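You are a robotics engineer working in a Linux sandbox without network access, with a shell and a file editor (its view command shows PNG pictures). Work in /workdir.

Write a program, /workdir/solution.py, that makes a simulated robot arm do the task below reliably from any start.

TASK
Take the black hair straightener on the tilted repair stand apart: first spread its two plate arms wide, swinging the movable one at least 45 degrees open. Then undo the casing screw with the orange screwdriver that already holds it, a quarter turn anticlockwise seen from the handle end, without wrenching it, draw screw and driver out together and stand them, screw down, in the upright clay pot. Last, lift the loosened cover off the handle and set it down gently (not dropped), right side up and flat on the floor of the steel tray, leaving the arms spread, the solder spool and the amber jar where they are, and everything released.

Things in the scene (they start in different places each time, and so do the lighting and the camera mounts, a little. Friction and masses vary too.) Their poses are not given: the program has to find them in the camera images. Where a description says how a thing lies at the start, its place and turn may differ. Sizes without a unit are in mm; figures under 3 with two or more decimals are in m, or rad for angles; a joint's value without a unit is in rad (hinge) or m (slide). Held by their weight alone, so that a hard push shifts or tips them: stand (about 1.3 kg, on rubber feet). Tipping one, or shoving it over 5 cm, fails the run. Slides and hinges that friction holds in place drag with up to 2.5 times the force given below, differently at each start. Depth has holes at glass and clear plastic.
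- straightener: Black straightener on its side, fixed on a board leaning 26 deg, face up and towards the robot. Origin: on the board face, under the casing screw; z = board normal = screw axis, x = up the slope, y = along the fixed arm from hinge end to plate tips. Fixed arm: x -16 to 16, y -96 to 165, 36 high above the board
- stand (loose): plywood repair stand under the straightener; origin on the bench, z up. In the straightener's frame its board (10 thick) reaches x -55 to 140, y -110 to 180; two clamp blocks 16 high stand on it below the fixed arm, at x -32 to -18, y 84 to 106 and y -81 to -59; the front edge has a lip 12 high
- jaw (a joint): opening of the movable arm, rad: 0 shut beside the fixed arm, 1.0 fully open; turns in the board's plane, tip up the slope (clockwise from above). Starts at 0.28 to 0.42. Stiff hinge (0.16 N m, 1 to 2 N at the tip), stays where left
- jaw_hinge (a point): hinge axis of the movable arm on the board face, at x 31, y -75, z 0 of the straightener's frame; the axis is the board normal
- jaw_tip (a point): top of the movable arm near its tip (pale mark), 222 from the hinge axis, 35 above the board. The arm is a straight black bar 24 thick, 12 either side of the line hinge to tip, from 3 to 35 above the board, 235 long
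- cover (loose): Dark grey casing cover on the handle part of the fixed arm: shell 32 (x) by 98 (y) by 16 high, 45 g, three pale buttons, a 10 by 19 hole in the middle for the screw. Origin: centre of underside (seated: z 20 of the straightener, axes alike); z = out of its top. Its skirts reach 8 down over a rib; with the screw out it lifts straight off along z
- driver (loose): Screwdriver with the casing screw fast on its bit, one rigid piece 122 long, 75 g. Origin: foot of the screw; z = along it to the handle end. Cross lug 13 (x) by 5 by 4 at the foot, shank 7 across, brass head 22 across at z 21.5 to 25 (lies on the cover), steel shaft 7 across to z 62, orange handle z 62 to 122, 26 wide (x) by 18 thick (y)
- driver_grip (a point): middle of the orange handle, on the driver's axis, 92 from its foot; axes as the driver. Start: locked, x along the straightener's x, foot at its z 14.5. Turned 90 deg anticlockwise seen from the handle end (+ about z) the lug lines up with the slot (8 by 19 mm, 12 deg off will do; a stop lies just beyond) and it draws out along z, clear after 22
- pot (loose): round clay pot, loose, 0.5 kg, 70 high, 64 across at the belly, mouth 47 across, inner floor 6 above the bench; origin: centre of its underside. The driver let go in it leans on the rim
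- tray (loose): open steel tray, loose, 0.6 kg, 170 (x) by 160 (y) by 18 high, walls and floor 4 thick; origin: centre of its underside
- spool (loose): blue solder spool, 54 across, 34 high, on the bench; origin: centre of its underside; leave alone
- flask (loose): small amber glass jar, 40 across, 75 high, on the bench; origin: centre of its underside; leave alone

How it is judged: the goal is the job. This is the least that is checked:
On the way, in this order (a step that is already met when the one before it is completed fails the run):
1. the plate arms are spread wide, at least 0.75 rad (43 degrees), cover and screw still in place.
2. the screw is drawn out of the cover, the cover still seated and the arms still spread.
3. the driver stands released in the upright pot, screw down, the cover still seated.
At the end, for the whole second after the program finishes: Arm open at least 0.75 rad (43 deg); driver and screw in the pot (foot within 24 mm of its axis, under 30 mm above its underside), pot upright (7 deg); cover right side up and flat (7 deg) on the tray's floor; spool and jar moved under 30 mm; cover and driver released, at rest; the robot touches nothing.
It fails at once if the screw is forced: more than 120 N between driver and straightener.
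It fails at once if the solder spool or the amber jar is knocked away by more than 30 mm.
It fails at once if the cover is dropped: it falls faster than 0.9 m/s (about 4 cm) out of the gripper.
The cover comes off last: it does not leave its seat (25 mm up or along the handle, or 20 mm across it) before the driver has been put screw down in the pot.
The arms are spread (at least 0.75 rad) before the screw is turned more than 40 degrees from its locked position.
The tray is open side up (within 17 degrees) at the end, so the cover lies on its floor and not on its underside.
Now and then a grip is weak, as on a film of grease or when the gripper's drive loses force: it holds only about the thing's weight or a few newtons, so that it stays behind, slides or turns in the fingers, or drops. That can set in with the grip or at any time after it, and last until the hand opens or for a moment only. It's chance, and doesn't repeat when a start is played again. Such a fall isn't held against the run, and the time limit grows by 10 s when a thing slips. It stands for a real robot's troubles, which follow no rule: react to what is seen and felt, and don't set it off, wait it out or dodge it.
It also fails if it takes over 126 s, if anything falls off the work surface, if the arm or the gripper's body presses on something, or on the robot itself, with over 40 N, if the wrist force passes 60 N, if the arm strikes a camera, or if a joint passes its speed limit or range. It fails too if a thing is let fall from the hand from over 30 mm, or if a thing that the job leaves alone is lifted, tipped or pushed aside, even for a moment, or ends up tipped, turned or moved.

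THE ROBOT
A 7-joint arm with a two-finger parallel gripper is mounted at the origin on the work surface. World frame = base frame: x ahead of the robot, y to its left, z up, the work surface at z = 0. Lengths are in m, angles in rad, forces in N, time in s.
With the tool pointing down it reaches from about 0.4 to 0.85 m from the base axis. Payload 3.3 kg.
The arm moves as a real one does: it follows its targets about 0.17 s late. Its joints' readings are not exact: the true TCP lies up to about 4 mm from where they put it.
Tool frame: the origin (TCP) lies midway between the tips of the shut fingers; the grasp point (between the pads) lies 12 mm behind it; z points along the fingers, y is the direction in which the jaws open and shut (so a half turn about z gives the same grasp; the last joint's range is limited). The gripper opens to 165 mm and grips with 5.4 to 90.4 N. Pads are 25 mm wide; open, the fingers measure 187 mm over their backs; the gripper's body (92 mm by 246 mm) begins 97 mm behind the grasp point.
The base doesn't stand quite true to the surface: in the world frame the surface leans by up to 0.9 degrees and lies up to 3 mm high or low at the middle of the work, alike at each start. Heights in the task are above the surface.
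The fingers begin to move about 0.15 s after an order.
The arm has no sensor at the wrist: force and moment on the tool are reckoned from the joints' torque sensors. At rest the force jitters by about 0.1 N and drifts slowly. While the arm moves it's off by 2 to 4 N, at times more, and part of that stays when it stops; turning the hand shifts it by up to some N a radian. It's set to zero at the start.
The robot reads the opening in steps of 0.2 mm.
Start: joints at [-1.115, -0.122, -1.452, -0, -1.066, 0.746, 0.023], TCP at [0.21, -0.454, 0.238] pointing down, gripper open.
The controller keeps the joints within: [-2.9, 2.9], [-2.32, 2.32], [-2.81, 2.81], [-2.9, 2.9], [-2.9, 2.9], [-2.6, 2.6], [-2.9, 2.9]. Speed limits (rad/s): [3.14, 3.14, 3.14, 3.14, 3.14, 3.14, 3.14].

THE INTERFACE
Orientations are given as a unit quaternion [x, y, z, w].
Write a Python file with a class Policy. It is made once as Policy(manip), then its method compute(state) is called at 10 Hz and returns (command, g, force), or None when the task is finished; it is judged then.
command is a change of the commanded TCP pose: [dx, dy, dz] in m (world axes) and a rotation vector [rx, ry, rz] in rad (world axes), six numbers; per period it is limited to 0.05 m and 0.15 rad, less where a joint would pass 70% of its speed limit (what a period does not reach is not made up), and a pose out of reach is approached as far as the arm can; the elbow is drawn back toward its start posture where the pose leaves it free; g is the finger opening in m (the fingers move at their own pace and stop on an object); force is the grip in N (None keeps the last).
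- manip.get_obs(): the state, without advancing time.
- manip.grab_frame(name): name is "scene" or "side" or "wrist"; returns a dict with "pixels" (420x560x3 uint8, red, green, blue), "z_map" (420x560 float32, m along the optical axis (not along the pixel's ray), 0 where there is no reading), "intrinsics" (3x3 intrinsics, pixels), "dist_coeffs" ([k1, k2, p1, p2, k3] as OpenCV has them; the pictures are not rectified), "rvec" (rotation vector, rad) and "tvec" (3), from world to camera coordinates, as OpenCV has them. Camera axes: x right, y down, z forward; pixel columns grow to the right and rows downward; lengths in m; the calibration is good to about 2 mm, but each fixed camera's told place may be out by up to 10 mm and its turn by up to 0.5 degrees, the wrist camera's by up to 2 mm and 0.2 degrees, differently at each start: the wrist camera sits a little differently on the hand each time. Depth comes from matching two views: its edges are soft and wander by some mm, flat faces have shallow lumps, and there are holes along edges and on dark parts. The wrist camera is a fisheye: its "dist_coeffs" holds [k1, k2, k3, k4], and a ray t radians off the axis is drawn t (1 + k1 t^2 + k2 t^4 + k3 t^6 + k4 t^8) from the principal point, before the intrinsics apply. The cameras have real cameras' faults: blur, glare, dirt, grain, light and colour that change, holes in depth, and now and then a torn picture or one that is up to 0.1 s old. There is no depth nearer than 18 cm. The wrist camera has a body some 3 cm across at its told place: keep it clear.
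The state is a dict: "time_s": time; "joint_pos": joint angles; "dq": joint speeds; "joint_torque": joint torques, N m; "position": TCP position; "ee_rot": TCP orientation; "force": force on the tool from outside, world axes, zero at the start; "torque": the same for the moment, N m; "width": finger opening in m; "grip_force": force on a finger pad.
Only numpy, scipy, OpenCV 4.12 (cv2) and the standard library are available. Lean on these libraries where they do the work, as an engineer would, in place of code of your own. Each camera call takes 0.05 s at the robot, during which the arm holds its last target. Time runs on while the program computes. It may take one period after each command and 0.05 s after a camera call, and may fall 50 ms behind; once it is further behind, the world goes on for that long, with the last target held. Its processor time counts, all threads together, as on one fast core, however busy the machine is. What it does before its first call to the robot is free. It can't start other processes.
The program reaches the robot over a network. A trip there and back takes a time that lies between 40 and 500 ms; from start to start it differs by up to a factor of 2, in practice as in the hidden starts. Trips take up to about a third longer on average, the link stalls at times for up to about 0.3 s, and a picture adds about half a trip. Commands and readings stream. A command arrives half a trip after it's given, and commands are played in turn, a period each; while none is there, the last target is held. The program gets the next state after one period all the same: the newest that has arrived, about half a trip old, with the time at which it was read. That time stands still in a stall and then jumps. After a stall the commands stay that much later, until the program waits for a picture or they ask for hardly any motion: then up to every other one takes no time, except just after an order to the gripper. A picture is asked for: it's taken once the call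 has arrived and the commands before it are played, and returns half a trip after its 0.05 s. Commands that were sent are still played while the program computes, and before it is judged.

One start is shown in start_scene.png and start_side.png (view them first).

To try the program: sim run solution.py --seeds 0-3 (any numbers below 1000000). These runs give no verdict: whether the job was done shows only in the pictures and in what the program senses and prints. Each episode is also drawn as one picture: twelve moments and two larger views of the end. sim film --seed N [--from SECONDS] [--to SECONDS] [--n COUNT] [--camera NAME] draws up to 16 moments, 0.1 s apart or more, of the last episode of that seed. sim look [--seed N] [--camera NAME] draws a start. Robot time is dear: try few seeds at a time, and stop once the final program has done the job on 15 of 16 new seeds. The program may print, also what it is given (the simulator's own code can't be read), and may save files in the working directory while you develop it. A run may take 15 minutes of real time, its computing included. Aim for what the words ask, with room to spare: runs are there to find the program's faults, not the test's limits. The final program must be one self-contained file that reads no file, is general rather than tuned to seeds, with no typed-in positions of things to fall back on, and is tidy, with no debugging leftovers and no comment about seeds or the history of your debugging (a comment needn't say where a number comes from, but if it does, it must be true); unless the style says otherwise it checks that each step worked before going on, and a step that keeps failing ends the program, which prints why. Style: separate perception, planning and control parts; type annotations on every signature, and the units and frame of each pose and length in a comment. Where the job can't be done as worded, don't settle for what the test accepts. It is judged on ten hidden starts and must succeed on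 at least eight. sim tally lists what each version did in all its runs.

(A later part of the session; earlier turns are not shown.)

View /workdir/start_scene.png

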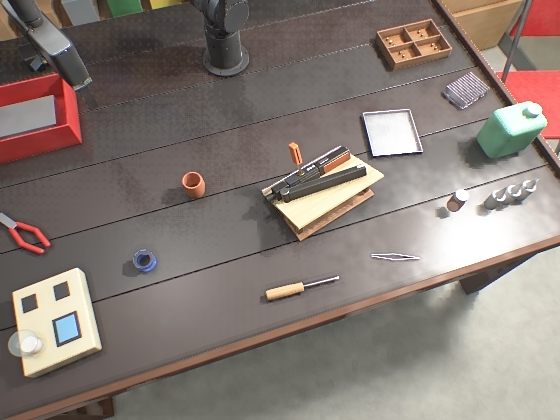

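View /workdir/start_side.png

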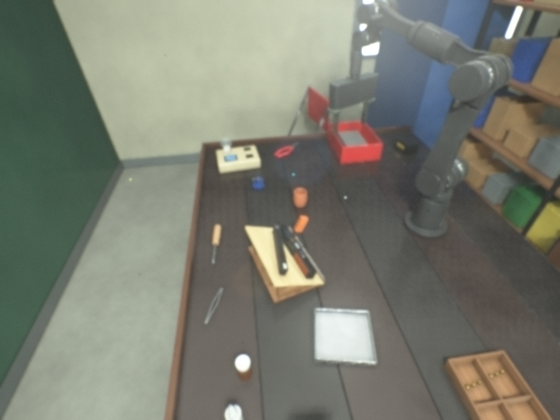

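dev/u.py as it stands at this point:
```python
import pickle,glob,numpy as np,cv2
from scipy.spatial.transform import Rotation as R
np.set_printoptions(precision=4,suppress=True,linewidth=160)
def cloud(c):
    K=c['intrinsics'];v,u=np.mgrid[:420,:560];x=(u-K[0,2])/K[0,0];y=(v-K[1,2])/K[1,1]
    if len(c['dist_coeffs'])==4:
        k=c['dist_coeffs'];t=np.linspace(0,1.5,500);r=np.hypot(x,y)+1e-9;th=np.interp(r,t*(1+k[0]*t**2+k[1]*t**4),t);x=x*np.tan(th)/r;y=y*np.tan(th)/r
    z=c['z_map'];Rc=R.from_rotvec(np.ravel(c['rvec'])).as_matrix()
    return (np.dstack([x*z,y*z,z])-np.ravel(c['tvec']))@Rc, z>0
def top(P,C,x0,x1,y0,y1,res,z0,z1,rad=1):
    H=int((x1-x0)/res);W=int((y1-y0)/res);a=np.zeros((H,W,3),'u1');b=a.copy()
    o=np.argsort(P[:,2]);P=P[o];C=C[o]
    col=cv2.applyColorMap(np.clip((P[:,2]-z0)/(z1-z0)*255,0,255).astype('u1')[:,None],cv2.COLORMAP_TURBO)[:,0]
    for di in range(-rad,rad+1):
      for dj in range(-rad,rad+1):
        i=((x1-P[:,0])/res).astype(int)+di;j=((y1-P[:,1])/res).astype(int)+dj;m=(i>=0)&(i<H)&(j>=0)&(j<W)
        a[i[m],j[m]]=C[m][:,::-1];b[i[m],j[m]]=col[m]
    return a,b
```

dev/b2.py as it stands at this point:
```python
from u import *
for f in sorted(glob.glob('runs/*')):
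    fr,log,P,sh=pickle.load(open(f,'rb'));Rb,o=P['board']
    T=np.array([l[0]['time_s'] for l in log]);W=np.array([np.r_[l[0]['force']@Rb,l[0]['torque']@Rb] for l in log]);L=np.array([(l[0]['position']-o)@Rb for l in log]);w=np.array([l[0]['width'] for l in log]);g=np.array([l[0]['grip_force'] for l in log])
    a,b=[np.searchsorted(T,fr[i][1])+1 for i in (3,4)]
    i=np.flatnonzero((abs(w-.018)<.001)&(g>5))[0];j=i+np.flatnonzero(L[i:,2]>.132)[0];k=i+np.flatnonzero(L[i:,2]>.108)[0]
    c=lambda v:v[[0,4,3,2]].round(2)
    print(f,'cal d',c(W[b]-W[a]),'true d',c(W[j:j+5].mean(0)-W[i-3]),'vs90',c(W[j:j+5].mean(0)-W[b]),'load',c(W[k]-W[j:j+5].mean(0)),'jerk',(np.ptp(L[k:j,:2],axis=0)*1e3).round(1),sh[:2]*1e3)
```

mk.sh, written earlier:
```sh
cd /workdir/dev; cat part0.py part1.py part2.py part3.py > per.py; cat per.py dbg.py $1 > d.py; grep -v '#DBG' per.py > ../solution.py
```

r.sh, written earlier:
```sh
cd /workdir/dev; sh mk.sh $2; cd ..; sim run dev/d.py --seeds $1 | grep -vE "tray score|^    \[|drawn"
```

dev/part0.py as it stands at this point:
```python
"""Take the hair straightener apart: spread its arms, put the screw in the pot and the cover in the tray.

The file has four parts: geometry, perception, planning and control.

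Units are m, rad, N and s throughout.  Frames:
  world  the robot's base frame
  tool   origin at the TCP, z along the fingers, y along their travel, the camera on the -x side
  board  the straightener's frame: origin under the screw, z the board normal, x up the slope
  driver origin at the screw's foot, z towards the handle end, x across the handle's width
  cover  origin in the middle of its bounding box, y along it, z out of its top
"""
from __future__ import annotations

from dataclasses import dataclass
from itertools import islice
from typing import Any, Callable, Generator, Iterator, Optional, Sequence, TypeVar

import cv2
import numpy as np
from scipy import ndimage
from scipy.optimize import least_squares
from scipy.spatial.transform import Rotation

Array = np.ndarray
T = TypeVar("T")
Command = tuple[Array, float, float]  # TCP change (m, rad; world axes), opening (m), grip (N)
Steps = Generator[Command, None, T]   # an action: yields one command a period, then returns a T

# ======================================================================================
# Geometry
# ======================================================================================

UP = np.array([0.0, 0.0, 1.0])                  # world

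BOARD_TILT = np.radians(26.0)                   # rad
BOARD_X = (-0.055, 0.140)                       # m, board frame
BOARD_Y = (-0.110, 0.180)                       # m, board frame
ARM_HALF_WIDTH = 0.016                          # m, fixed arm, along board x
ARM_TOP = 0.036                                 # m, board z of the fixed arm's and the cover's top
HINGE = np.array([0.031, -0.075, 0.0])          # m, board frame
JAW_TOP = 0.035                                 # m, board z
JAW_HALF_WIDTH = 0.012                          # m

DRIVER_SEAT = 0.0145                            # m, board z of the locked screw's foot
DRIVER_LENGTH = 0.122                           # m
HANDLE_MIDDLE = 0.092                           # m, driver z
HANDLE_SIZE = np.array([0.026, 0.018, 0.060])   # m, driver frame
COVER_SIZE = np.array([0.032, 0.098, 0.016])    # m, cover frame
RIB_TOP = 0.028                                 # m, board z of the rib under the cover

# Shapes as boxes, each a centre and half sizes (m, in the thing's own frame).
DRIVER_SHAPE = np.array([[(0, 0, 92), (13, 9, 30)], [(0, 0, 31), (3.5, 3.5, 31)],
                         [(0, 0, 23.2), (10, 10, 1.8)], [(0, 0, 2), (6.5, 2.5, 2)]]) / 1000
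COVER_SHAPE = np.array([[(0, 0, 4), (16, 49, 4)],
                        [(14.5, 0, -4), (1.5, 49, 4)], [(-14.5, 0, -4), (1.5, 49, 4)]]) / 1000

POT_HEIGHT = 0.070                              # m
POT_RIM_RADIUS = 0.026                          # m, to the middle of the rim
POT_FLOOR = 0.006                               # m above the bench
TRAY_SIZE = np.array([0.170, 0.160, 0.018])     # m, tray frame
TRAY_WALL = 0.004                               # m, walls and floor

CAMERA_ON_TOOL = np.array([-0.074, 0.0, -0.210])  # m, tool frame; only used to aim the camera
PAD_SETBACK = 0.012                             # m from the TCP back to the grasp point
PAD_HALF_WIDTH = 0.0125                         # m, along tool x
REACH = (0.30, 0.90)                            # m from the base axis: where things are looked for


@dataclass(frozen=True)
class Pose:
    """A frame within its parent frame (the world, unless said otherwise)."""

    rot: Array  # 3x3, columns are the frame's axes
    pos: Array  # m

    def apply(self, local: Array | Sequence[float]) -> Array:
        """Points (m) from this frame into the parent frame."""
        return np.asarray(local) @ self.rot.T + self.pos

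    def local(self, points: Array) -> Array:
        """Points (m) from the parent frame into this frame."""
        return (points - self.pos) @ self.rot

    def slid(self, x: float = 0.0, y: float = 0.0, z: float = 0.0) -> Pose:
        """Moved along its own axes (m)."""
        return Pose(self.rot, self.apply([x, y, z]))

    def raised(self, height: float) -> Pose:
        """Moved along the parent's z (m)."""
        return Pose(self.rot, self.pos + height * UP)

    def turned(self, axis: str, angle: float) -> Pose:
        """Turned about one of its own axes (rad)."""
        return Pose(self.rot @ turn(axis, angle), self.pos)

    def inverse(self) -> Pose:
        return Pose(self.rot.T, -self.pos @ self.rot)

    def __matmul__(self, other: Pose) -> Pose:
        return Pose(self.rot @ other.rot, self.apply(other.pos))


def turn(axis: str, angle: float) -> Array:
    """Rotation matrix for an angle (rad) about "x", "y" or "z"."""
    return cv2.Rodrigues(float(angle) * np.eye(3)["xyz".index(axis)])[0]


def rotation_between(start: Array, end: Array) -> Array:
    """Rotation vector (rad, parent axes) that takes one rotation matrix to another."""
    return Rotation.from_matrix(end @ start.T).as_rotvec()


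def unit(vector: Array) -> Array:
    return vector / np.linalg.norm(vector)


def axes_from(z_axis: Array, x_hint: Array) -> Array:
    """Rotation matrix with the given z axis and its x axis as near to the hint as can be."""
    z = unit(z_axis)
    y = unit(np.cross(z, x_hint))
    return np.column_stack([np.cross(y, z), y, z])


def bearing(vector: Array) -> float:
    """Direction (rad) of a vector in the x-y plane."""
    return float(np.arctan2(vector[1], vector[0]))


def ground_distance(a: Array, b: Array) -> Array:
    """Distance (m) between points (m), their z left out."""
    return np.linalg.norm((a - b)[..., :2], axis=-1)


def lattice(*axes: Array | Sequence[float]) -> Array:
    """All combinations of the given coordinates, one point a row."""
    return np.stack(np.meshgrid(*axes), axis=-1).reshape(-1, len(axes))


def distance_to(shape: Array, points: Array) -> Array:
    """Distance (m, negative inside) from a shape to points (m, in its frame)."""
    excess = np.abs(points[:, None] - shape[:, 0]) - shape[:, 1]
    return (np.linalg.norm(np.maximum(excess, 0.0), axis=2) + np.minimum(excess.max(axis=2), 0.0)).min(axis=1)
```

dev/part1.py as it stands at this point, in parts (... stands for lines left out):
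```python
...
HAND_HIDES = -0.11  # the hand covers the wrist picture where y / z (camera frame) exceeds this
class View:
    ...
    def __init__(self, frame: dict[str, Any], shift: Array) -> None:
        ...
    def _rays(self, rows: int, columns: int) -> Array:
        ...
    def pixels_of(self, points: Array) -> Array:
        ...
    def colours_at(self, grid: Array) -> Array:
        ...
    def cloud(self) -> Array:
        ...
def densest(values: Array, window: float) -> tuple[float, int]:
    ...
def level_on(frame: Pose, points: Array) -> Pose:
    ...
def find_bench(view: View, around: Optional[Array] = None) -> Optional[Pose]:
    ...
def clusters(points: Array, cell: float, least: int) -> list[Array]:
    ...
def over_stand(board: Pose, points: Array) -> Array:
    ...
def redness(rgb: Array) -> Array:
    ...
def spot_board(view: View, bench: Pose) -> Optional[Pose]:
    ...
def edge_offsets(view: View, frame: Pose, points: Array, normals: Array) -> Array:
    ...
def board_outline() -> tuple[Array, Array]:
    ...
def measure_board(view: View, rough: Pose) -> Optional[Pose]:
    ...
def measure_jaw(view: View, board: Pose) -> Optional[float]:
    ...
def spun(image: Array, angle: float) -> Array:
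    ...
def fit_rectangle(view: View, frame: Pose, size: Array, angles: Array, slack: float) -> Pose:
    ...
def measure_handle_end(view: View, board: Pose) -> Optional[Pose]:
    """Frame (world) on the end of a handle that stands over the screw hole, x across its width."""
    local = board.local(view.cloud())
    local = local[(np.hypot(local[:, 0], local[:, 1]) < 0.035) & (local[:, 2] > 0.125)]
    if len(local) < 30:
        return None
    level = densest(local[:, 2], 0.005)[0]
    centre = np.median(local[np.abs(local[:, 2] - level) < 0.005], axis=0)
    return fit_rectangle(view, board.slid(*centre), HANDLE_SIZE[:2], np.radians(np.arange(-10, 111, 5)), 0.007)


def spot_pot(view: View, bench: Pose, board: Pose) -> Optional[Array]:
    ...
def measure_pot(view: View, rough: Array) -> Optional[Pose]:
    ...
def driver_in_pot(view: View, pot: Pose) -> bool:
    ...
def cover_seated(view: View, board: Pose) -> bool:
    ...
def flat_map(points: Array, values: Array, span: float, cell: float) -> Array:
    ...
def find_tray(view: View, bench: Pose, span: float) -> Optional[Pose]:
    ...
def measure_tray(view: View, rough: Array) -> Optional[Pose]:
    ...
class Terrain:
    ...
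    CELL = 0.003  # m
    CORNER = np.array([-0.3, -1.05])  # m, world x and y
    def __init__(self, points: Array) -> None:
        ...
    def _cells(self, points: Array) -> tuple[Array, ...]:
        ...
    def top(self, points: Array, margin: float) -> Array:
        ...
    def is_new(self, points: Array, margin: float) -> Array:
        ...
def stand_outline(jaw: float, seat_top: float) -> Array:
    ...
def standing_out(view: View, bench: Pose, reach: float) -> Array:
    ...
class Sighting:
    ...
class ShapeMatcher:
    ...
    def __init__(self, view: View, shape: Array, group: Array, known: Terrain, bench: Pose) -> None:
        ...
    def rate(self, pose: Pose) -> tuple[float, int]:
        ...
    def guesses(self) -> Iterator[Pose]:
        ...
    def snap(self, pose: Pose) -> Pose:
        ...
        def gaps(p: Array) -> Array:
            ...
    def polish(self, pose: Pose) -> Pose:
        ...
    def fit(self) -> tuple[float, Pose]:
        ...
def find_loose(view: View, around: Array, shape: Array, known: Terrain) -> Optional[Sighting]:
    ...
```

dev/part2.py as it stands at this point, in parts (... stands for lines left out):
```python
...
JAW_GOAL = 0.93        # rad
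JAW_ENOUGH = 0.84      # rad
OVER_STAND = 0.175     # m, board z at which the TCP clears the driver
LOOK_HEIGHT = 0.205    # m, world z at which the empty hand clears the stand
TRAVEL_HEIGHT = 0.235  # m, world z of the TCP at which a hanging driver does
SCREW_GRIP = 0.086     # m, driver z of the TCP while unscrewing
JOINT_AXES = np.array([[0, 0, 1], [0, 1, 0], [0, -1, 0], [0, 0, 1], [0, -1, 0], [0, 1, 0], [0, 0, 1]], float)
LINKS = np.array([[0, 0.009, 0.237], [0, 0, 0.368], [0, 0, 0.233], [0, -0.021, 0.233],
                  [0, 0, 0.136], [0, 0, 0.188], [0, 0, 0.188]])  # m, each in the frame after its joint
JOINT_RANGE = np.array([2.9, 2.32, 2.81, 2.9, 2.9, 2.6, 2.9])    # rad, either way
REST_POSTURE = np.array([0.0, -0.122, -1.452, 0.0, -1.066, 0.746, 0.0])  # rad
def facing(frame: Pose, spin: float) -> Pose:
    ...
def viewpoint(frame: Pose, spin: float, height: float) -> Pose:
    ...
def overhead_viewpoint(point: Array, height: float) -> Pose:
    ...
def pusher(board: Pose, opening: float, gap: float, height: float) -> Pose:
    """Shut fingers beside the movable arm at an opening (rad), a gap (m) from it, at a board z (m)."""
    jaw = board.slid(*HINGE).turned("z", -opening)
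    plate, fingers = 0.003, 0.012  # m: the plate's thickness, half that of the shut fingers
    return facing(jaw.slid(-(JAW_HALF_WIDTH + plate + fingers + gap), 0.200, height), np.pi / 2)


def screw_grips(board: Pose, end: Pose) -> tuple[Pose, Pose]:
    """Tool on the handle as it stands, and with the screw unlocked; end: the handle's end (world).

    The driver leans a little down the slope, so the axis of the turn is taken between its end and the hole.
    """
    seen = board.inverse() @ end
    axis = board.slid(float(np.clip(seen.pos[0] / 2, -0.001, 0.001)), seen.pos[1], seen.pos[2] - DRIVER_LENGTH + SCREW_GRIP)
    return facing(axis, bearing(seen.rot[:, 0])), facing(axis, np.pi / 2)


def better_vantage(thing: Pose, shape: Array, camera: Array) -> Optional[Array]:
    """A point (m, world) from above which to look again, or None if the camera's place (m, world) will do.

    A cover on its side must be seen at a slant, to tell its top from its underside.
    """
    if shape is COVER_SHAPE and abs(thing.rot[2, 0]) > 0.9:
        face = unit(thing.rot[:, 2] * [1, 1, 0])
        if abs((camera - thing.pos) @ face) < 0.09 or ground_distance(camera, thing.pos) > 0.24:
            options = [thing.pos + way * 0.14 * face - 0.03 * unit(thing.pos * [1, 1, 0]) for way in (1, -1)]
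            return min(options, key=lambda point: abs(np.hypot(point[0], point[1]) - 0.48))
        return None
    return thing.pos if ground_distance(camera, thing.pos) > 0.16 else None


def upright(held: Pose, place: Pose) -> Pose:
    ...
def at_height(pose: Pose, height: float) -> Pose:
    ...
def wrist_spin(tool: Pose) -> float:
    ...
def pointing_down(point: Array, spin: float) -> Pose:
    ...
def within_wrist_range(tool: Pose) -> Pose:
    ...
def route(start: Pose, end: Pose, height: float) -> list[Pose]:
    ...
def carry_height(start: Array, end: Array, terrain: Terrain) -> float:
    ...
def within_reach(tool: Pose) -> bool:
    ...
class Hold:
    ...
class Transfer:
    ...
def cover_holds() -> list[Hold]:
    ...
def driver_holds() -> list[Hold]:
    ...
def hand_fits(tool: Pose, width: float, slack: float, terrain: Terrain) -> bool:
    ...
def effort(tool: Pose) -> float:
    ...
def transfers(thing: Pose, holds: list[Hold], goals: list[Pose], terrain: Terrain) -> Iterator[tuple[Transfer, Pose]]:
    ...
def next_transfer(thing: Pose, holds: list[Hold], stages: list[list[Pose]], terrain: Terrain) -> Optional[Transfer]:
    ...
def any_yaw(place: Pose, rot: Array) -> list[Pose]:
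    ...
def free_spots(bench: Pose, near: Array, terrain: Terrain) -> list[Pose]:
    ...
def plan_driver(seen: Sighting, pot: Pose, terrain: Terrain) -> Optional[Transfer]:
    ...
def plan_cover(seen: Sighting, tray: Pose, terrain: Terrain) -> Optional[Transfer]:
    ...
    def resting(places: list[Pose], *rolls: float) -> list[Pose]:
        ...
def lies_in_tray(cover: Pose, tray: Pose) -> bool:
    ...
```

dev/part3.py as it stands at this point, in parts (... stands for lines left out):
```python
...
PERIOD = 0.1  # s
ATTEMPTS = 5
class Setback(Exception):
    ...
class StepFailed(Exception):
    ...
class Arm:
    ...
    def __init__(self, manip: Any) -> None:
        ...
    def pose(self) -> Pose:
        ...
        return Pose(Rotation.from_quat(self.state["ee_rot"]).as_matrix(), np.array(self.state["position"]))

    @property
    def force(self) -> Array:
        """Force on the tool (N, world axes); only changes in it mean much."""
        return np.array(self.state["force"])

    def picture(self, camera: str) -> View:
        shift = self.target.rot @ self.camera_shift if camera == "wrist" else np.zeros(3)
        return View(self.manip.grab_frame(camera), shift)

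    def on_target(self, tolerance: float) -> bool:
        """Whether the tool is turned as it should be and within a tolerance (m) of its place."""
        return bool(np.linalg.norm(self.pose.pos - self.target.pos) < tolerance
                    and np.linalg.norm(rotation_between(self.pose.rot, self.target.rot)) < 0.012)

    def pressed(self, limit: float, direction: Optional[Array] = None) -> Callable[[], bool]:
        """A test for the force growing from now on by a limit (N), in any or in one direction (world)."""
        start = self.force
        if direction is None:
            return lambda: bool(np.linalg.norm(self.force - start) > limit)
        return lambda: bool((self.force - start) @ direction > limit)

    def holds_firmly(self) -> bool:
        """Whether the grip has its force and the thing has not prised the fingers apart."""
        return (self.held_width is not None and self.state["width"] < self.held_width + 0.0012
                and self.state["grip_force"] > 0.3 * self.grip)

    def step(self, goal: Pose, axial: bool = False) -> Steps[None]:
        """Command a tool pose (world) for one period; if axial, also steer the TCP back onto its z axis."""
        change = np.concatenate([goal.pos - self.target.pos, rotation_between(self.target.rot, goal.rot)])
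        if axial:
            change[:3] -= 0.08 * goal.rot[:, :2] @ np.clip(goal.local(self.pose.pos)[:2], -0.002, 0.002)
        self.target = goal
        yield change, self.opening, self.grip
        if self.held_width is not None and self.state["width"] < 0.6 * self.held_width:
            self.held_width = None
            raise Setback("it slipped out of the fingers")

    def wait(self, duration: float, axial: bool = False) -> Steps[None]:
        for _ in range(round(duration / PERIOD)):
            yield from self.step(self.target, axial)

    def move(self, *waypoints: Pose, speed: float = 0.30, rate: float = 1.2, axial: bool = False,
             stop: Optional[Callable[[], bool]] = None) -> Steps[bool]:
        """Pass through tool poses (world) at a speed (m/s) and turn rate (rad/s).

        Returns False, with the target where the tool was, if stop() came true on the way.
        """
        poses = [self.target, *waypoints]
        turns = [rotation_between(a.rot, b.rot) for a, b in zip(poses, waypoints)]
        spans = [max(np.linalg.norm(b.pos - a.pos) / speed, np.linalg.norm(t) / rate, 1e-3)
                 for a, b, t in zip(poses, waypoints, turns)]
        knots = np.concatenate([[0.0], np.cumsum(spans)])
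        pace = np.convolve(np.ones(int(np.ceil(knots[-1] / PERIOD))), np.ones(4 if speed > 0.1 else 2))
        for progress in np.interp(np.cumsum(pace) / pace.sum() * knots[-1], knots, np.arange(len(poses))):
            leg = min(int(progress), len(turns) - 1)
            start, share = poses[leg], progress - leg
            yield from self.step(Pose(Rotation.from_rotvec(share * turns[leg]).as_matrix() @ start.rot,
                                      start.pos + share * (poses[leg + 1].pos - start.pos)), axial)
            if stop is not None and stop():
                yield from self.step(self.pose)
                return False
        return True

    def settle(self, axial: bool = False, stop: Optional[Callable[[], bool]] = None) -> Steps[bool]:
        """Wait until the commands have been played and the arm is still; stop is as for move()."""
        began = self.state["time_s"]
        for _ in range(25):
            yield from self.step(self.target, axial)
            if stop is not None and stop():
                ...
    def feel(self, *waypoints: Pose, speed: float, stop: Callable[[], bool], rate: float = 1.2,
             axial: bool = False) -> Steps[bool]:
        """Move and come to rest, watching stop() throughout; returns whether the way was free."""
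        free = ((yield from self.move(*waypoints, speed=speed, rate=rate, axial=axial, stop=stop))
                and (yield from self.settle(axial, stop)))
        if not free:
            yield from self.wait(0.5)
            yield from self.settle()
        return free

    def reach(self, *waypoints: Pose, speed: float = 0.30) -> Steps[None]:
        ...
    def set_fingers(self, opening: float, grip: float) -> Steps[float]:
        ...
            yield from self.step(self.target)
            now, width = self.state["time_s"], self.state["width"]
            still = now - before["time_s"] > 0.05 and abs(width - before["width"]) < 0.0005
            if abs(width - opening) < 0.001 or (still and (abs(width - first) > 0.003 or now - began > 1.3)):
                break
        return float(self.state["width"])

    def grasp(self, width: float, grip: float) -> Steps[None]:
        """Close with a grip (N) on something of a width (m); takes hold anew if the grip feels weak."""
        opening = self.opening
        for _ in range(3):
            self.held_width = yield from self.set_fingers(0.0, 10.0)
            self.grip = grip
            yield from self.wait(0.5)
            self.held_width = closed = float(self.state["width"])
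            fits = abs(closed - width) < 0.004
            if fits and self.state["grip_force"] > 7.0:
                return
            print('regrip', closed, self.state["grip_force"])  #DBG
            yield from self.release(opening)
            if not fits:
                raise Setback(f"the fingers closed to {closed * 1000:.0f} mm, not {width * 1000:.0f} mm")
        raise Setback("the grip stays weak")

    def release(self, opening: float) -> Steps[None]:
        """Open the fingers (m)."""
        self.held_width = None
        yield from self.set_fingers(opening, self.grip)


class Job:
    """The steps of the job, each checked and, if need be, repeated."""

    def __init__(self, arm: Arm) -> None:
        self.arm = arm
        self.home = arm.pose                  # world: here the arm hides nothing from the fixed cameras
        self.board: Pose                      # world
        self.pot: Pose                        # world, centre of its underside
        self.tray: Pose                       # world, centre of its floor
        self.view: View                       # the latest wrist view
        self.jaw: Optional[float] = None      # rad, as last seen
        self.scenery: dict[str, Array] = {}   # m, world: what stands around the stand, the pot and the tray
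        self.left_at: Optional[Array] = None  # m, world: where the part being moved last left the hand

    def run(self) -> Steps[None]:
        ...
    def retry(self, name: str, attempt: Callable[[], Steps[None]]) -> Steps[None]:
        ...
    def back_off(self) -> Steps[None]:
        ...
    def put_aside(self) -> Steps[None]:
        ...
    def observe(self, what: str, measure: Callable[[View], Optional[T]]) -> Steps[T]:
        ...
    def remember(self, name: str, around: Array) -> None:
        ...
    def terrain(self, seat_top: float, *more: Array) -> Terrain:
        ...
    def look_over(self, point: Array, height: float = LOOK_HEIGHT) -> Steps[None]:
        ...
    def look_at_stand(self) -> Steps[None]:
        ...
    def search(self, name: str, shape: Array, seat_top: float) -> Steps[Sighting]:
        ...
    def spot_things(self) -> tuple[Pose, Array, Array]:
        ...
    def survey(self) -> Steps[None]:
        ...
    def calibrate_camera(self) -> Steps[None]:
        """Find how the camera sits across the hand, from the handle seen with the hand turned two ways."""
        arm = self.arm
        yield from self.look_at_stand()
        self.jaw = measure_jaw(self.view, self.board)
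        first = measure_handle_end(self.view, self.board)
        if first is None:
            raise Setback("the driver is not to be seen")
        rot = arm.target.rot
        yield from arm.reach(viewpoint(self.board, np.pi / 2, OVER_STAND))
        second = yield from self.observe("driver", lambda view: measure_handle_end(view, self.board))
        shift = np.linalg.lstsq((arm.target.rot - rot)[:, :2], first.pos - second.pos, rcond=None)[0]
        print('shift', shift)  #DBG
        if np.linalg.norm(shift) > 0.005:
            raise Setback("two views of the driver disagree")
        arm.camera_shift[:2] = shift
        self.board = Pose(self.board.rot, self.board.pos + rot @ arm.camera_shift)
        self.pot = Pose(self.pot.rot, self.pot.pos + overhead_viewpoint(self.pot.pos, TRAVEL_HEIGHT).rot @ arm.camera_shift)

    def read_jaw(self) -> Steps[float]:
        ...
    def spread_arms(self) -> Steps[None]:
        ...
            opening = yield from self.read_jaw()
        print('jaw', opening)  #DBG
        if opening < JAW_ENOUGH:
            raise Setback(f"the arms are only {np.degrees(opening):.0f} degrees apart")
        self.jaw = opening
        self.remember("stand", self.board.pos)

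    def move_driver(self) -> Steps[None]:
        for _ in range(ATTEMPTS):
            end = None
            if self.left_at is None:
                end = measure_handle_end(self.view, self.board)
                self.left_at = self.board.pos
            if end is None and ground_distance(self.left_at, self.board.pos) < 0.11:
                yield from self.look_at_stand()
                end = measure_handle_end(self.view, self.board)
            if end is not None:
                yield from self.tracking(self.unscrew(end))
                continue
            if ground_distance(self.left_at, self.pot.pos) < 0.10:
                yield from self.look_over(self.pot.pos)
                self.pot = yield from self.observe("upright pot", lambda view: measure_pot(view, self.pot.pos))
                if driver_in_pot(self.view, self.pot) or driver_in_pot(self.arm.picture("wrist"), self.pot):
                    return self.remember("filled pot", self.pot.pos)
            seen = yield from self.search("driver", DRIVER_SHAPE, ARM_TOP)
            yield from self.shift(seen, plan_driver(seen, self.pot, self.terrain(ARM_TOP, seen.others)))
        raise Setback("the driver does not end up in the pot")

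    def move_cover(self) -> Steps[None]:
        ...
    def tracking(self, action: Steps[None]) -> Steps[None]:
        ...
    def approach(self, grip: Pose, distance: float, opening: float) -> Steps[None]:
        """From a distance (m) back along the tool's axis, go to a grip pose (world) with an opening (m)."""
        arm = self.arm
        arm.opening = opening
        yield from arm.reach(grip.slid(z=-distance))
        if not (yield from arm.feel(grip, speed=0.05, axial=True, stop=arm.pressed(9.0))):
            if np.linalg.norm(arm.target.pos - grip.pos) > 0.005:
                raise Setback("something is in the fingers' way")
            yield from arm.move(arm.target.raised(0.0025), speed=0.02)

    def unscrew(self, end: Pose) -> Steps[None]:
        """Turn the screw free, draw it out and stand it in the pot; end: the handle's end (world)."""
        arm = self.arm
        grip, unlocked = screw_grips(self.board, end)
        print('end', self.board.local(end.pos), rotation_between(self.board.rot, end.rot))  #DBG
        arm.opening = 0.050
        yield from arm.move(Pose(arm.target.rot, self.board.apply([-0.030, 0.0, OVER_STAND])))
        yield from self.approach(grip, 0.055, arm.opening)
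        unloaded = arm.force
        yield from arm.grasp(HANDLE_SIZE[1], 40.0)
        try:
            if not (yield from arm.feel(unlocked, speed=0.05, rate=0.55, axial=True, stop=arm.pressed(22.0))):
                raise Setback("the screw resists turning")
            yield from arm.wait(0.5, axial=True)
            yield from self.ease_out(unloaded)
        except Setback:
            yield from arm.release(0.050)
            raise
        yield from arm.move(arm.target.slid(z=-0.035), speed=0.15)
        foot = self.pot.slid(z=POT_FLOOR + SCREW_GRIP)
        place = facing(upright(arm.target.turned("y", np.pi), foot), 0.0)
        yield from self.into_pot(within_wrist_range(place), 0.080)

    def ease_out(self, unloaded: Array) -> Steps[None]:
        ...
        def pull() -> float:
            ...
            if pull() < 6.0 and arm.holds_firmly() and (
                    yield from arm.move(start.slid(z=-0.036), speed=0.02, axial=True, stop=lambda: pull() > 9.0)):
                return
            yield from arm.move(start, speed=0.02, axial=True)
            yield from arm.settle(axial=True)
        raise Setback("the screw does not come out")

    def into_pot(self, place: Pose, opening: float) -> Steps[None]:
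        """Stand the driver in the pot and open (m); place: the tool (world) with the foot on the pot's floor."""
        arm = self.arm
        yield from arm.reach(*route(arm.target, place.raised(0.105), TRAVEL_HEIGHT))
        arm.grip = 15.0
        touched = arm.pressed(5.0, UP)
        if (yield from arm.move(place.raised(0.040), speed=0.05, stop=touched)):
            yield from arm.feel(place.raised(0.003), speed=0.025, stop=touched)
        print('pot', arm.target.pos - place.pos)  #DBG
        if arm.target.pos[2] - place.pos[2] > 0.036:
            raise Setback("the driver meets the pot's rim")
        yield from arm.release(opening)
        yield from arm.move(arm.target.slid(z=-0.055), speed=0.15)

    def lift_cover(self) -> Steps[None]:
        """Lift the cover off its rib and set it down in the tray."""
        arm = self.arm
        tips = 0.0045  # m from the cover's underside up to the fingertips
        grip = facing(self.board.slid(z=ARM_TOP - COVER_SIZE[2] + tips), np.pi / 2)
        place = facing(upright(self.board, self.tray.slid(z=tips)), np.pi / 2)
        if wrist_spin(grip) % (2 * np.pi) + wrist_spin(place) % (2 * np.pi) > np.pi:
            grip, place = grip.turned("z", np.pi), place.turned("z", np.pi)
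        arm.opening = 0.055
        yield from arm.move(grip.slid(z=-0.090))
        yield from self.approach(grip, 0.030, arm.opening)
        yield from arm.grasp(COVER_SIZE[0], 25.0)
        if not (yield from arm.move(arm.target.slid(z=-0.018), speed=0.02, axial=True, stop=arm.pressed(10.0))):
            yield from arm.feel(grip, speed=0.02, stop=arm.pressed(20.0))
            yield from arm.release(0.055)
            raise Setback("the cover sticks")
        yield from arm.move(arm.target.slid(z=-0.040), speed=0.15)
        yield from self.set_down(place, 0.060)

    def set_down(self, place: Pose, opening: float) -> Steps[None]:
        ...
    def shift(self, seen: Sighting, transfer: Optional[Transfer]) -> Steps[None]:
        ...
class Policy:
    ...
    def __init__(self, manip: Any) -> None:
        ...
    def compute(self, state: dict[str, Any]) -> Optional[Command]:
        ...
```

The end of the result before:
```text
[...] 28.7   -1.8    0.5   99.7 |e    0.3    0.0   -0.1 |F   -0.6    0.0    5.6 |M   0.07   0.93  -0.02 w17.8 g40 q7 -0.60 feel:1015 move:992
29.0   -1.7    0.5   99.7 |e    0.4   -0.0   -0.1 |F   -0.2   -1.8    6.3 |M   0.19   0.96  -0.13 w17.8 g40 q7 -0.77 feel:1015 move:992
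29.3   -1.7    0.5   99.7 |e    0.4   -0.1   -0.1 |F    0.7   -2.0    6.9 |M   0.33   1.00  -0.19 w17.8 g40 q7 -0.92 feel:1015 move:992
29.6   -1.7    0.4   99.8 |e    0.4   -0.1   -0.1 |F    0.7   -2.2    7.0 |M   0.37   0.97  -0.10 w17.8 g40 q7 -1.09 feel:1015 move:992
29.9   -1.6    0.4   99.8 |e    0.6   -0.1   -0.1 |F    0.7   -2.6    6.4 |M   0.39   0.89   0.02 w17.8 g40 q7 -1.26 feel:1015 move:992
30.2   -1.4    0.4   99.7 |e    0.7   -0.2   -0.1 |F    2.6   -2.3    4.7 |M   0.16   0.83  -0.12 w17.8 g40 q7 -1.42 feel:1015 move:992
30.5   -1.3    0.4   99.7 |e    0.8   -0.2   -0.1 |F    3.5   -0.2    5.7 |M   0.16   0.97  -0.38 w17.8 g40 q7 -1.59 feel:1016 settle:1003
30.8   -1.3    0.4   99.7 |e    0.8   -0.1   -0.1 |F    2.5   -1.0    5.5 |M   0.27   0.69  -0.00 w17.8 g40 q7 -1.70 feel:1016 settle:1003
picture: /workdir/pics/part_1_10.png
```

```bash
cd /workdir; sim film --seed 10 --from 34.2 --to 35.1 --n 4 --camera scene; python3 -c "
import cv2,numpy as np
a=cv2.imread('pics/part_1_10.png');print(a.shape)
t=[cv2.resize(a[r*225+90:r*225+180,c*300+115:c*300+205],None,fx=5,fy=5,interpolation=cv2.INTER_CUBIC) for r in range(3) for c in range(4)]
cv2.imwrite('dev/m.png',np.vstack([np.hstack(t[i:i+4]) for i in (0,4,8)]))"
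```

View /workdir/dev/m.png

```text
picture: /workdir/pics/part_2_10.png
(675, 1200, 3)
```

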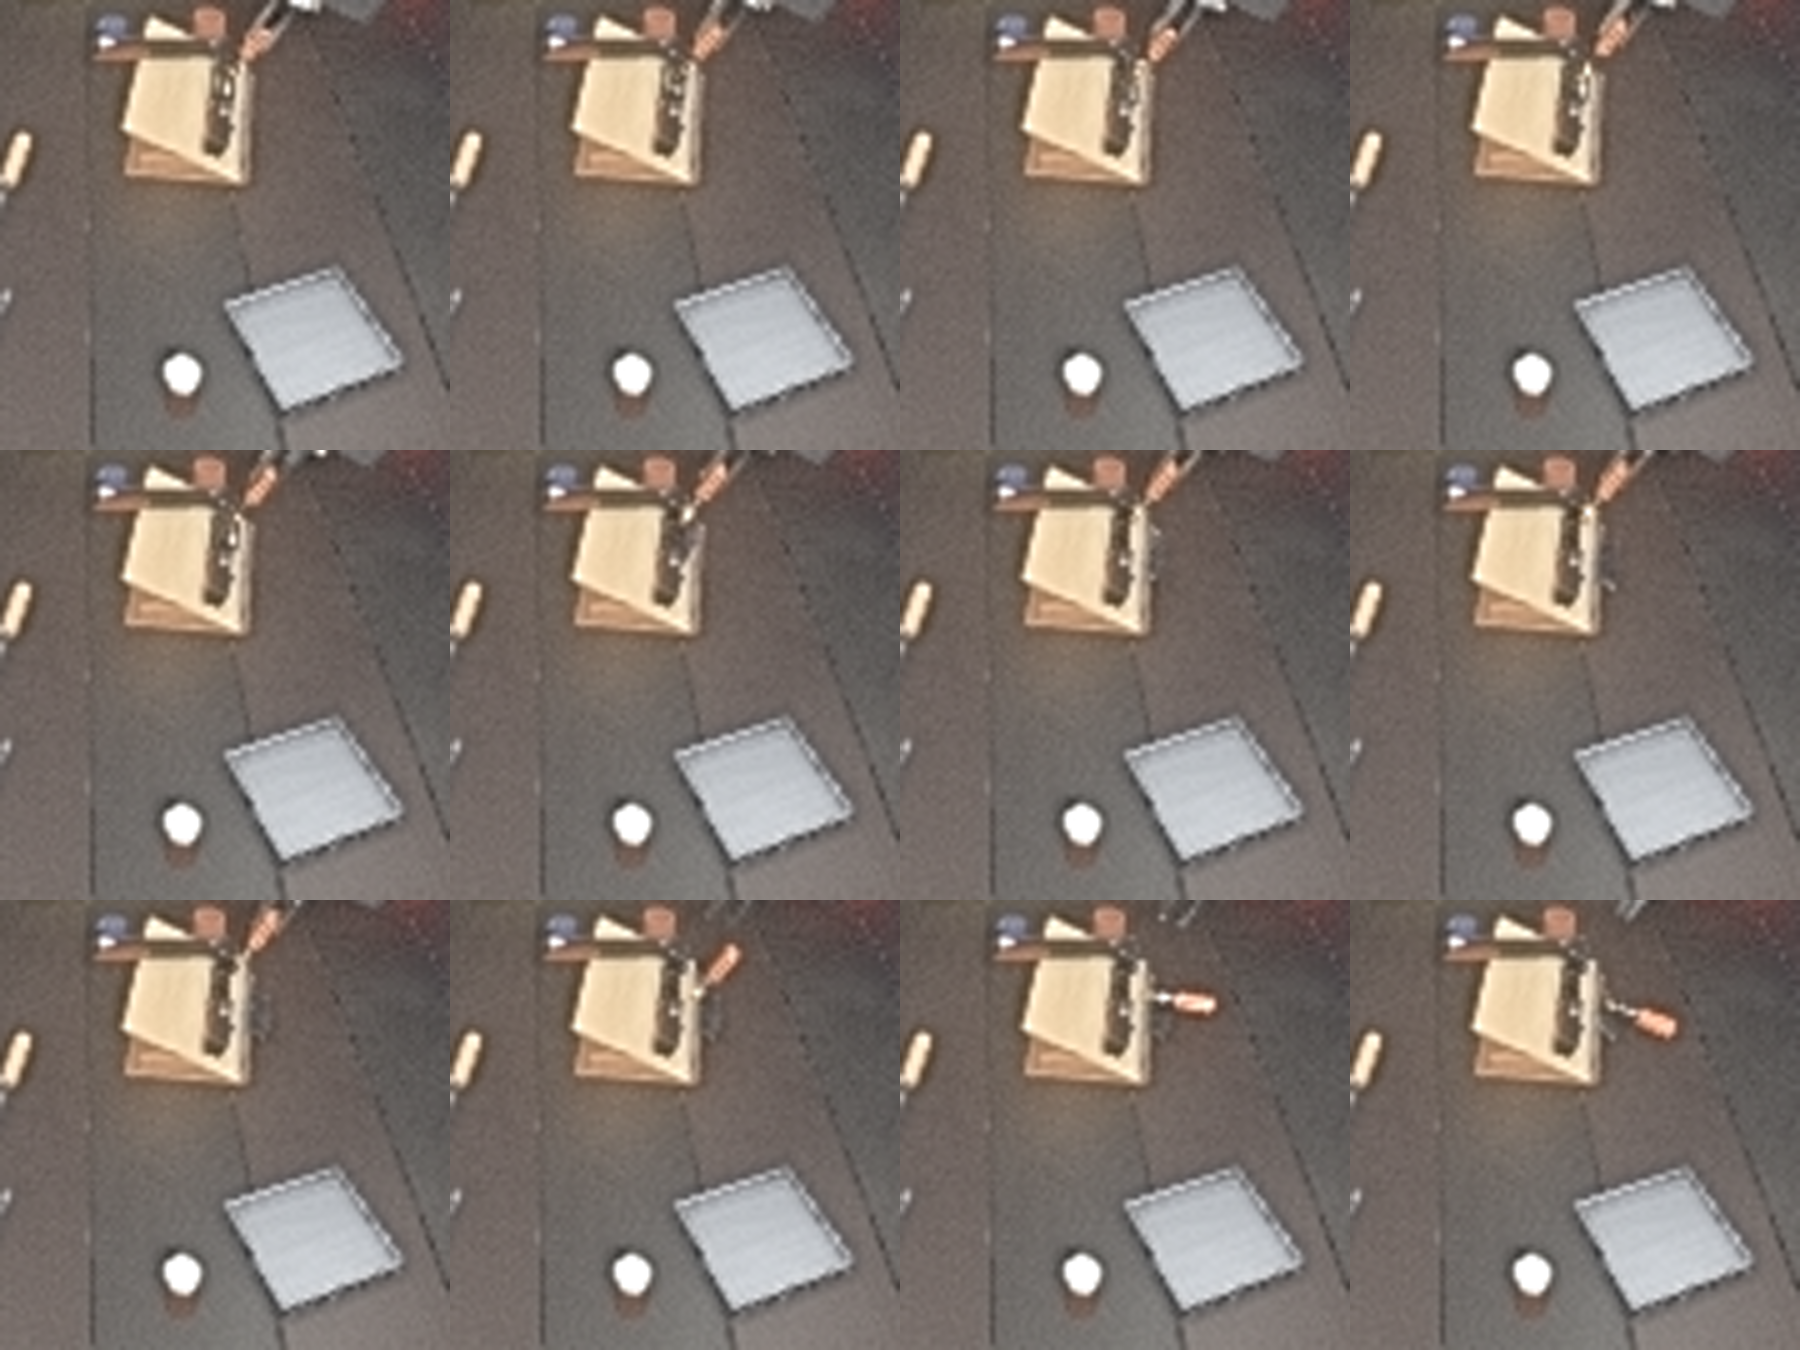

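```bash
cd /workdir/dev; cp runs/32917.pkl runs/24651.pkl old/; python3 - <<'E'
def rep(s,a,b,new): 
    i=s.index(a);j=s.index(b,i) if b else len(s);return s[:i]+new+s[j:]
def sub(s,a,b):
    assert a in s,a
    return s.replace(a,b)
s=open('part0.py').read()
s=sub(s,"# ====",'# ====')
s=sub(s,"then returns a T\n","then returns a T\nStop = Callable[[], bool]             # says when a motion must end early\nSteer = Callable[[], Array]           # a correction (m, world axes) to add to each command\n")
open('part0.py','w').write(s)
s=open('part1.py').read()
s=sub(s,'''    return fit_rectangle(view, board.slid(*centre), HANDLE_SIZE[:2], np.radians(np.arange(-10, 111, 5)), 0.007)
''','''    end = fit_rectangle(view, board.slid(*centre), HANDLE_SIZE[:2], np.radians(np.arange(-10, 111, 5)), 0.007)
    return end if np.linalg.norm(board.local(end.pos)[:2]) < 0.007 else None


def measure_leaning_driver(view: View, board: Pose) -> Optional[Pose]:
    """Frame (world) of a driver that leans in the screw hole."""
    local = board.local(view.cloud())
    local = local[(np.hypot(local[:, 0], local[:, 1]) < 0.6 * local[:, 2]) & (local[:, 2] > 0.055)]
    if np.count_nonzero(local[:, 2] > 0.100) < 40:
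        return None

    def pose(p: Array) -> Pose:
        """Board frame, from two slopes, a turn (rad) and how deep (m) the foot is in the rib."""
        rot = axes_from(np.array([p[0], p[1], 1.0]), np.array([1.0, 0.0, 0.0]))
        return Pose(rot, RIB_TOP * UP).turned("z", p[2]).slid(z=-p[3])

    middle = np.median(local, axis=0)
    fits = [least_squares(lambda p: distance_to(DRIVER_SHAPE, pose(p).local(local)),
                          [*middle[:2] / (middle[2] - RIB_TOP), spin, RIB_TOP - DRIVER_SEAT],
                          loss="soft_l1", f_scale=0.001, x_scale=[0.02, 0.02, 0.1, 0.002], max_nfev=30)
            for spin in (0.0, np.pi / 4, np.pi / 2)]
    fit = min(fits, key=lambda f: f.cost)
    print('leaning', fit.x, np.median(np.abs(fit.fun)))  #DBG
    return board @ pose(fit.x) if np.median(np.abs(fit.fun)) < 0.002 and -0.006 < fit.x[3] < 0.020 else None
''')
open('part1.py','w').write(s)
s=open('part2.py').read()
s=rep(s,'def screw_grips','def better_vantage','''def standing_driver(board: Pose, end: Pose) -> Pose:
    """Frame (world) of a driver that stands in the screw hole, from its handle's end (world).

    It leans a little down the slope, so its axis is taken between that end and the hole.
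    """
    x, y, z = board.local(end.pos)
    return Pose(end.rot, board.apply([np.clip(x / 2, -0.0007, 0.0007), y, z - DRIVER_LENGTH]))


def screw_grips(board: Pose, driver: Pose) -> list[Pose]:
    """Tool (world) on the driver as it is, with the driver set square to the board, and with it unlocked."""
    slot = board.slid(z=RIB_TOP)
    depth = driver.local(slot.pos)[2]
    pivot = Pose(board.rot, driver.slid(z=depth).pos)
    frames = [driver.slid(z=depth), upright(driver, pivot), pivot.turned("z", np.pi / 2)]
    return [facing(frame.slid(z=SCREW_GRIP - depth), 0.0) for frame in frames]


''')
open('part2.py','w').write(s)

s=open('part3.py').read()
s=s.replace("axial: bool = False","steer: Optional[Steer] = None").replace("Optional[Callable[[], bool]]","Optional[Stop]").replace("Callable[[], bool]","Stop")
s=rep(s,'        """Command a tool pose','        self.target = goal','''        """Command a tool pose (world) for one period."""
        change = np.concatenate([goal.pos - self.target.pos, rotation_between(self.target.rot, goal.rot)])
        if steer is not None:
            change[:3] += steer()
''')
s=s.replace(", axial)",", steer)").replace("axial=axial","steer=steer").replace("settle(axial, stop)","settle(steer, stop)")
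s=rep(s,'    def holds_firmly','    def step','''    def centring(self) -> Array:
        """A correction (m, world axes) that draws the TCP back onto the target's z axis."""
        return -0.05 * self.target.rot[:, :2] @ np.clip(self.target.local(self.pose.pos)[:2], -0.002, 0.002)

    def holds_firmly(self) -> bool:
        """Whether the grip has its force and the thing has not prised the fingers apart."""
        return (self.held_width is not None and self.state["width"] < self.held_width + 0.0012
                and self.state["grip_force"] > 0.7 * self.grip)

''')
s=sub(s,'''    def picture(''','''    @property
    def moment(self) -> Array:
        """Moment on the tool about the wrist (N m, world axes); only changes in it mean much."""
        return np.array(self.state["torque"])

    def picture(''')
s=rep(s,'    def grasp(','    def release','''    def grasp(self, width: float, grip: float) -> Steps[None]:
        """Close with a grip (N) on something of a width (m); takes hold anew if the grip feels weak."""
        for play in (0.008, 0.016, 0.024):  # m
            closed = yield from self.set_fingers(0.0, 10.0)
            self.grip = grip
            for _ in range(12):
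                yield from self.step(self.target)
                closed = float(self.state["width"])
                if self.state["grip_force"] > 0.7 * grip and abs(closed - width) < 0.002:
                    break
            if abs(closed - width) > 0.004:
                yield from self.release(width + 0.024)
                raise Setback(f"the fingers closed to {closed * 1000:.0f} mm, not {width * 1000:.0f} mm")
            self.held_width = closed
            yield from self.wait(0.2)
            if self.holds_firmly():
                return
            print(f"Weak grip at {self.state['time_s']:.1f} s: taking hold anew")
            yield from self.release(closed + play)
        raise Setback("the grip stays weak")

    def keep_hold(self, width: float) -> Steps[None]:
        """Take hold anew of a supported thing of a width (m) if the grip has given way."""
        if not self.holds_firmly():
            print(f"Weak grip at {self.state['time_s']:.1f} s: taking hold anew")
            yield from self.release(self.state["width"] + 0.008)
            yield from self.grasp(width, self.grip)

''')
s=sub(s,'class Job:','''class ScrewGuide:
    """Keeps the screw centred in its slot and free of side load, which would drag the cover off."""

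    def __init__(self, arm: Arm, board: Pose, unloaded: list[tuple[Array, Array]]) -> None:
        """unloaded: force and moment readings (world axes) of the empty hand, before and after its quarter turn."""
        self.arm, self.board, self.unloaded = arm, board, unloaded

    def side_load(self) -> Array:
        """Force on the screw along board x and y (N), from the moment, which reads steadier than the force."""
        share = bearing(-self.arm.pose.rot[:, 0] @ self.board.rot) / (np.pi / 2)
        moment = (self.arm.moment - (1 - share) * self.unloaded[0][1] - share * self.unloaded[1][1]) @ self.board.rot
        lever = 0.45  # m from the wrist to the screw
        return np.array([-moment[1], moment[0]]) / lever

    def pull(self) -> float:
        """Force (N) with which the unlocked screw is held back."""
        return float((self.unloaded[1][0] - self.arm.force) @ self.board.rot[:, 2])

    def drift(self) -> float:
        """How far (m) the TCP is off its target along the slot."""
        return float((self.arm.pose.pos - self.arm.target.pos) @ self.board.rot[:, 1])

    def steer(self) -> Array:
        """A correction (m, world axes) that gives way to the side load and takes back the drift."""
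        load = np.clip(self.side_load(), -6.0, 6.0)
        give = 2.5e-5 * (load - np.clip(load, -0.4, 0.4))
        return self.board.rot[:, :2] @ (give - [0.0, 0.05 * np.clip(self.drift(), -0.002, 0.002)])

    def relax(self) -> Steps[None]:
        """Come to rest and go on steering until the screw stands free."""
        yield from self.arm.settle(self.steer)
        calm = 0
        for _ in range(30):
            calm = calm + 1 if np.abs(self.side_load()).max() < 1.1 and abs(self.drift()) < 0.0012 else 0
            if calm >= 4:
                return
            yield from self.arm.wait(PERIOD, self.steer)

    def draw_out(self) -> Steps[None]:
        """Draw the lug through the slot, a little way first; if it catches, try further along the slot."""
        arm, seat = self.arm, self.arm.target
        for shift in (0.0, 0.003, -0.003):  # m
            start = seat.slid(x=shift)
            if shift:
                yield from arm.move(start, speed=0.01)
            yield from arm.keep_hold(HANDLE_SIZE[1])
            yield from self.relax()
            yield from arm.move(start.slid(z=-0.007), speed=0.015, steer=self.steer)
            yield from self.relax()
            print('pull', self.pull(), self.side_load(), start.local(arm.pose.pos))  #DBG
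            if self.pull() < 6.0 and not arm.holds_firmly():
                yield from arm.feel(start, speed=0.02, stop=arm.pressed(15.0))
                yield from arm.keep_hold(HANDLE_SIZE[1])
                yield from arm.move(start.slid(z=-0.007), speed=0.015, steer=self.steer)
                yield from self.relax()
            if self.pull() < 6.0 and (yield from arm.move(start.slid(z=-0.034), speed=0.017, steer=self.steer,
                                                          stop=lambda: self.pull() > 9.0)):
                return
            yield from arm.move(start, speed=0.02)
            yield from arm.settle()
        raise Setback("the screw does not come out")


class Job:''')
s=sub(s,"        self.left_at: Optional","        self.unloaded: list[tuple[Array, Array]] = []  # see ScrewGuide\n        self.left_at: Optional")
s=sub(s,"        rot = arm.target.rot\n","        rot, self.unloaded = arm.target.rot, [(arm.force, arm.moment)]\n")
s=sub(s,"        shift = np.linalg.lstsq","        self.unloaded.append((arm.force, arm.moment))\n        shift = np.linalg.lstsq")
s=rep(s,'    def move_driver','            if ground_distance(self.left_at, self.pot.pos)','''    def driver_in_hole(self) -> Steps[Optional[Pose]]:
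        """The driver's frame (world) if it is still in the screw hole."""
        end = None
        if self.left_at is None:
            end, self.left_at = measure_handle_end(self.view, self.board), self.board.pos
        if ground_distance(self.left_at, self.board.pos) > 0.13:
            return None
        if end is None:
            yield from self.look_at_stand()
            end = measure_handle_end(self.view, self.board)
        if end is not None:
            return standing_driver(self.board, end)
        yield from self.look_over(self.board.pos)
        return measure_leaning_driver(self.arm.picture("wrist"), self.board)

    def move_driver(self) -> Steps[None]:
        """Get the driver into the pot from wherever it is, and see that it stands there."""
        for _ in range(ATTEMPTS):
            driver = yield from self.driver_in_hole()
            if driver is not None:
                yield from self.tracking(self.unscrew(driver))
''')
s=sub(s,"speed=0.05, axial=True, stop=arm.pressed(9.0)","speed=0.05, steer=arm.centring, stop=arm.pressed(9.0)")
s=rep(s,'    def unscrew','    def into_pot','''    def unscrew(self, driver: Pose) -> Steps[None]:
        """Turn the screw free, draw it out and stand it in the pot; driver: its frame (world)."""
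        arm, guide = self.arm, ScrewGuide(self.arm, self.board, self.unloaded)
        grip, square, unlocked = screw_grips(self.board, driver)
        print('driver', self.board.local(driver.pos), rotation_between(self.board.rot, driver.rot) @ self.board.rot)  #DBG
        arm.opening = 0.050
        yield from arm.move(Pose(grip.rot, (arm.target.pos + grip.slid(z=-0.080).pos) / 2))
        yield from self.approach(grip, 0.055, arm.opening)
        yield from arm.grasp(HANDLE_SIZE[1], 40.0)
        try:
            resists = arm.pressed(22.0)
            if grip.rot[:, 2] @ square.rot[:, 2] < np.cos(0.01):
                yield from arm.feel(square, speed=0.02, rate=0.25, stop=resists)
            if not (yield from arm.feel(unlocked, speed=0.02, rate=0.55, steer=guide.steer, stop=resists)):
                raise Setback("the screw resists turning")
            yield from guide.draw_out()
        except Setback:
            yield from arm.release(0.080)
            raise
        yield from arm.move(arm.target.slid(z=-0.035), speed=0.15)
        held = upright(arm.target.turned("y", np.pi), self.pot.slid(z=POT_FLOOR + SCREW_GRIP))
        yield from self.into_pot(within_wrist_range(facing(held, 0.0)), 0.080)

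''')
s=sub(s,"speed=0.02, axial=True, stop=arm.pressed(10.0)","speed=0.02, stop=arm.pressed(10.0)")
assert 'axial' not in s
open('part3.py','w').write(s)
E
sh mk.sh; python3 -c "
from u import *
from per import *
fr,log,P,sh=pickle.load(open('old/32917.pkl','rb'))
for i in (5,6,7,8): print(measure_leaning_driver(View(fr[i][2],np.zeros(3)),Pose(*P['board'])) is not None)
"; rm runs/*; sh r.sh 7-7; sh r.sh 10-10; python3 b2.py
```

```text
leaning [-0.0259  0.022   0.0106  0.0137] 0.0006311935530317475
True
leaning [-0.2645  0.0483  1.5492  0.0108] 0.000556291729386902
True
leaning [-0.3151 -0.2228  1.5866  0.0094] 0.00040425793109202454
True
leaning [-0.3165 -0.2347  1.5896  0.0093] 0.00034014766186681034
True
seed 7: ran (72.98 s, 0.2 s of it while the program computed)
  peaks (forces smoothed over 0.04 s; joint_speed as a share of its limit): {'wrist_N': 10.55, 'joint_speed': 0.46}
  printed:
    board moved [ 0.0084 -0.0019 -0.0019] [ 0.0075 -0.0104 -0.0013]
    shift [-0.0007 -0.0002]
    board moved [-0.0007 -0.0004 -0.0002] [ 0.0001 -0.0035 -0.0006]
    jaw 0.8968705661926721
    driver [-0.0006 -0.0002  0.0146] [0. 0. 0.]
    KEY 32917
    pull 0.2653027342900477 [0.4198 0.1695] [-0.      0.0002 -0.0072]
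    pot [0.    0.    0.003]
    in pot 0.12957590133502758 0.00041649887045965543 [0.0023 0.    ]
    board moved [0.0001 0.0001 0.0001] [ 0.0005  0.0021 -0.0002]
    jaw 0.8967825809235557
    touch [-0.     -0.0002 -0.0002]
    loose [(449, 0.7, array([0.5407, 0.3147, 0.0139]), array([-0.0414,  0.006 ,  0.9991]))]
    Done: the arms are spread, the screw is in the pot and the cover in the tray.
1 run
seed 10: ran (69.85 s, 0.28 s of it while the program computed)
  peaks (forces smoothed over 0.04 s; joint_speed as a share of its limit): {'wrist_N': 12.75, 'joint_speed': 0.49}
  printed:
    board moved [-0.0015 -0.0069  0.0016] [ 0.0071 -0.0156 -0.0283]
    shift [ 0.0006 -0.0034]
    board moved [-0.     -0.0005  0.0001] [ 0.0003  0.0005 -0.0025]
    jaw 0.9008353978006393
    driver [-0.0005  0.0006  0.0137] [0. 0. 0.]
    KEY 24651
    pull -1.2641647246498948 [0.0915 0.7957] [ 0.0008 -0.001  -0.0071]
    pot [0.    0.    0.003]
    in pot 0.13006758788438333 0.00038559819806642884 [-0.0018  0.0001]
    board moved [-0.0003  0.0007 -0.    ] [0.0003 0.0003 0.0024]
    jaw 0.9071813983604122
    touch [-0.0003 -0.0003 -0.0006]
    loose [(469, 0.66, array([0.4546, 0.3097, 0.0132]), array([ 0.0369, -0.0091,  0.9993]))]
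    Done: the arms are spread, the screw is in the pot and the cover in the tray.
1 run
runs/24651.pkl cal d [ 2.59 -0.02 -0.04  1.13] true d [ 1.63  0.07 -0.13 -1.35] vs90 [-1.76 -0.12 -0.08 -1.2 ] load [2.56 0.65 0.41 2.97] jerk [0.7 1.3] [ 0.5782 -3.4056]
runs/32917.pkl cal d [-6.12  0.74 -0.2   0.62] true d [-2.12  0.19 -0.3  -0.52] vs90 [ 1.07 -0.11  0.18  0.36] load [-0.88  0.12 -0.12 -0.74] jerk [0.4 0.3] [-0.7254 -0.2069]
```

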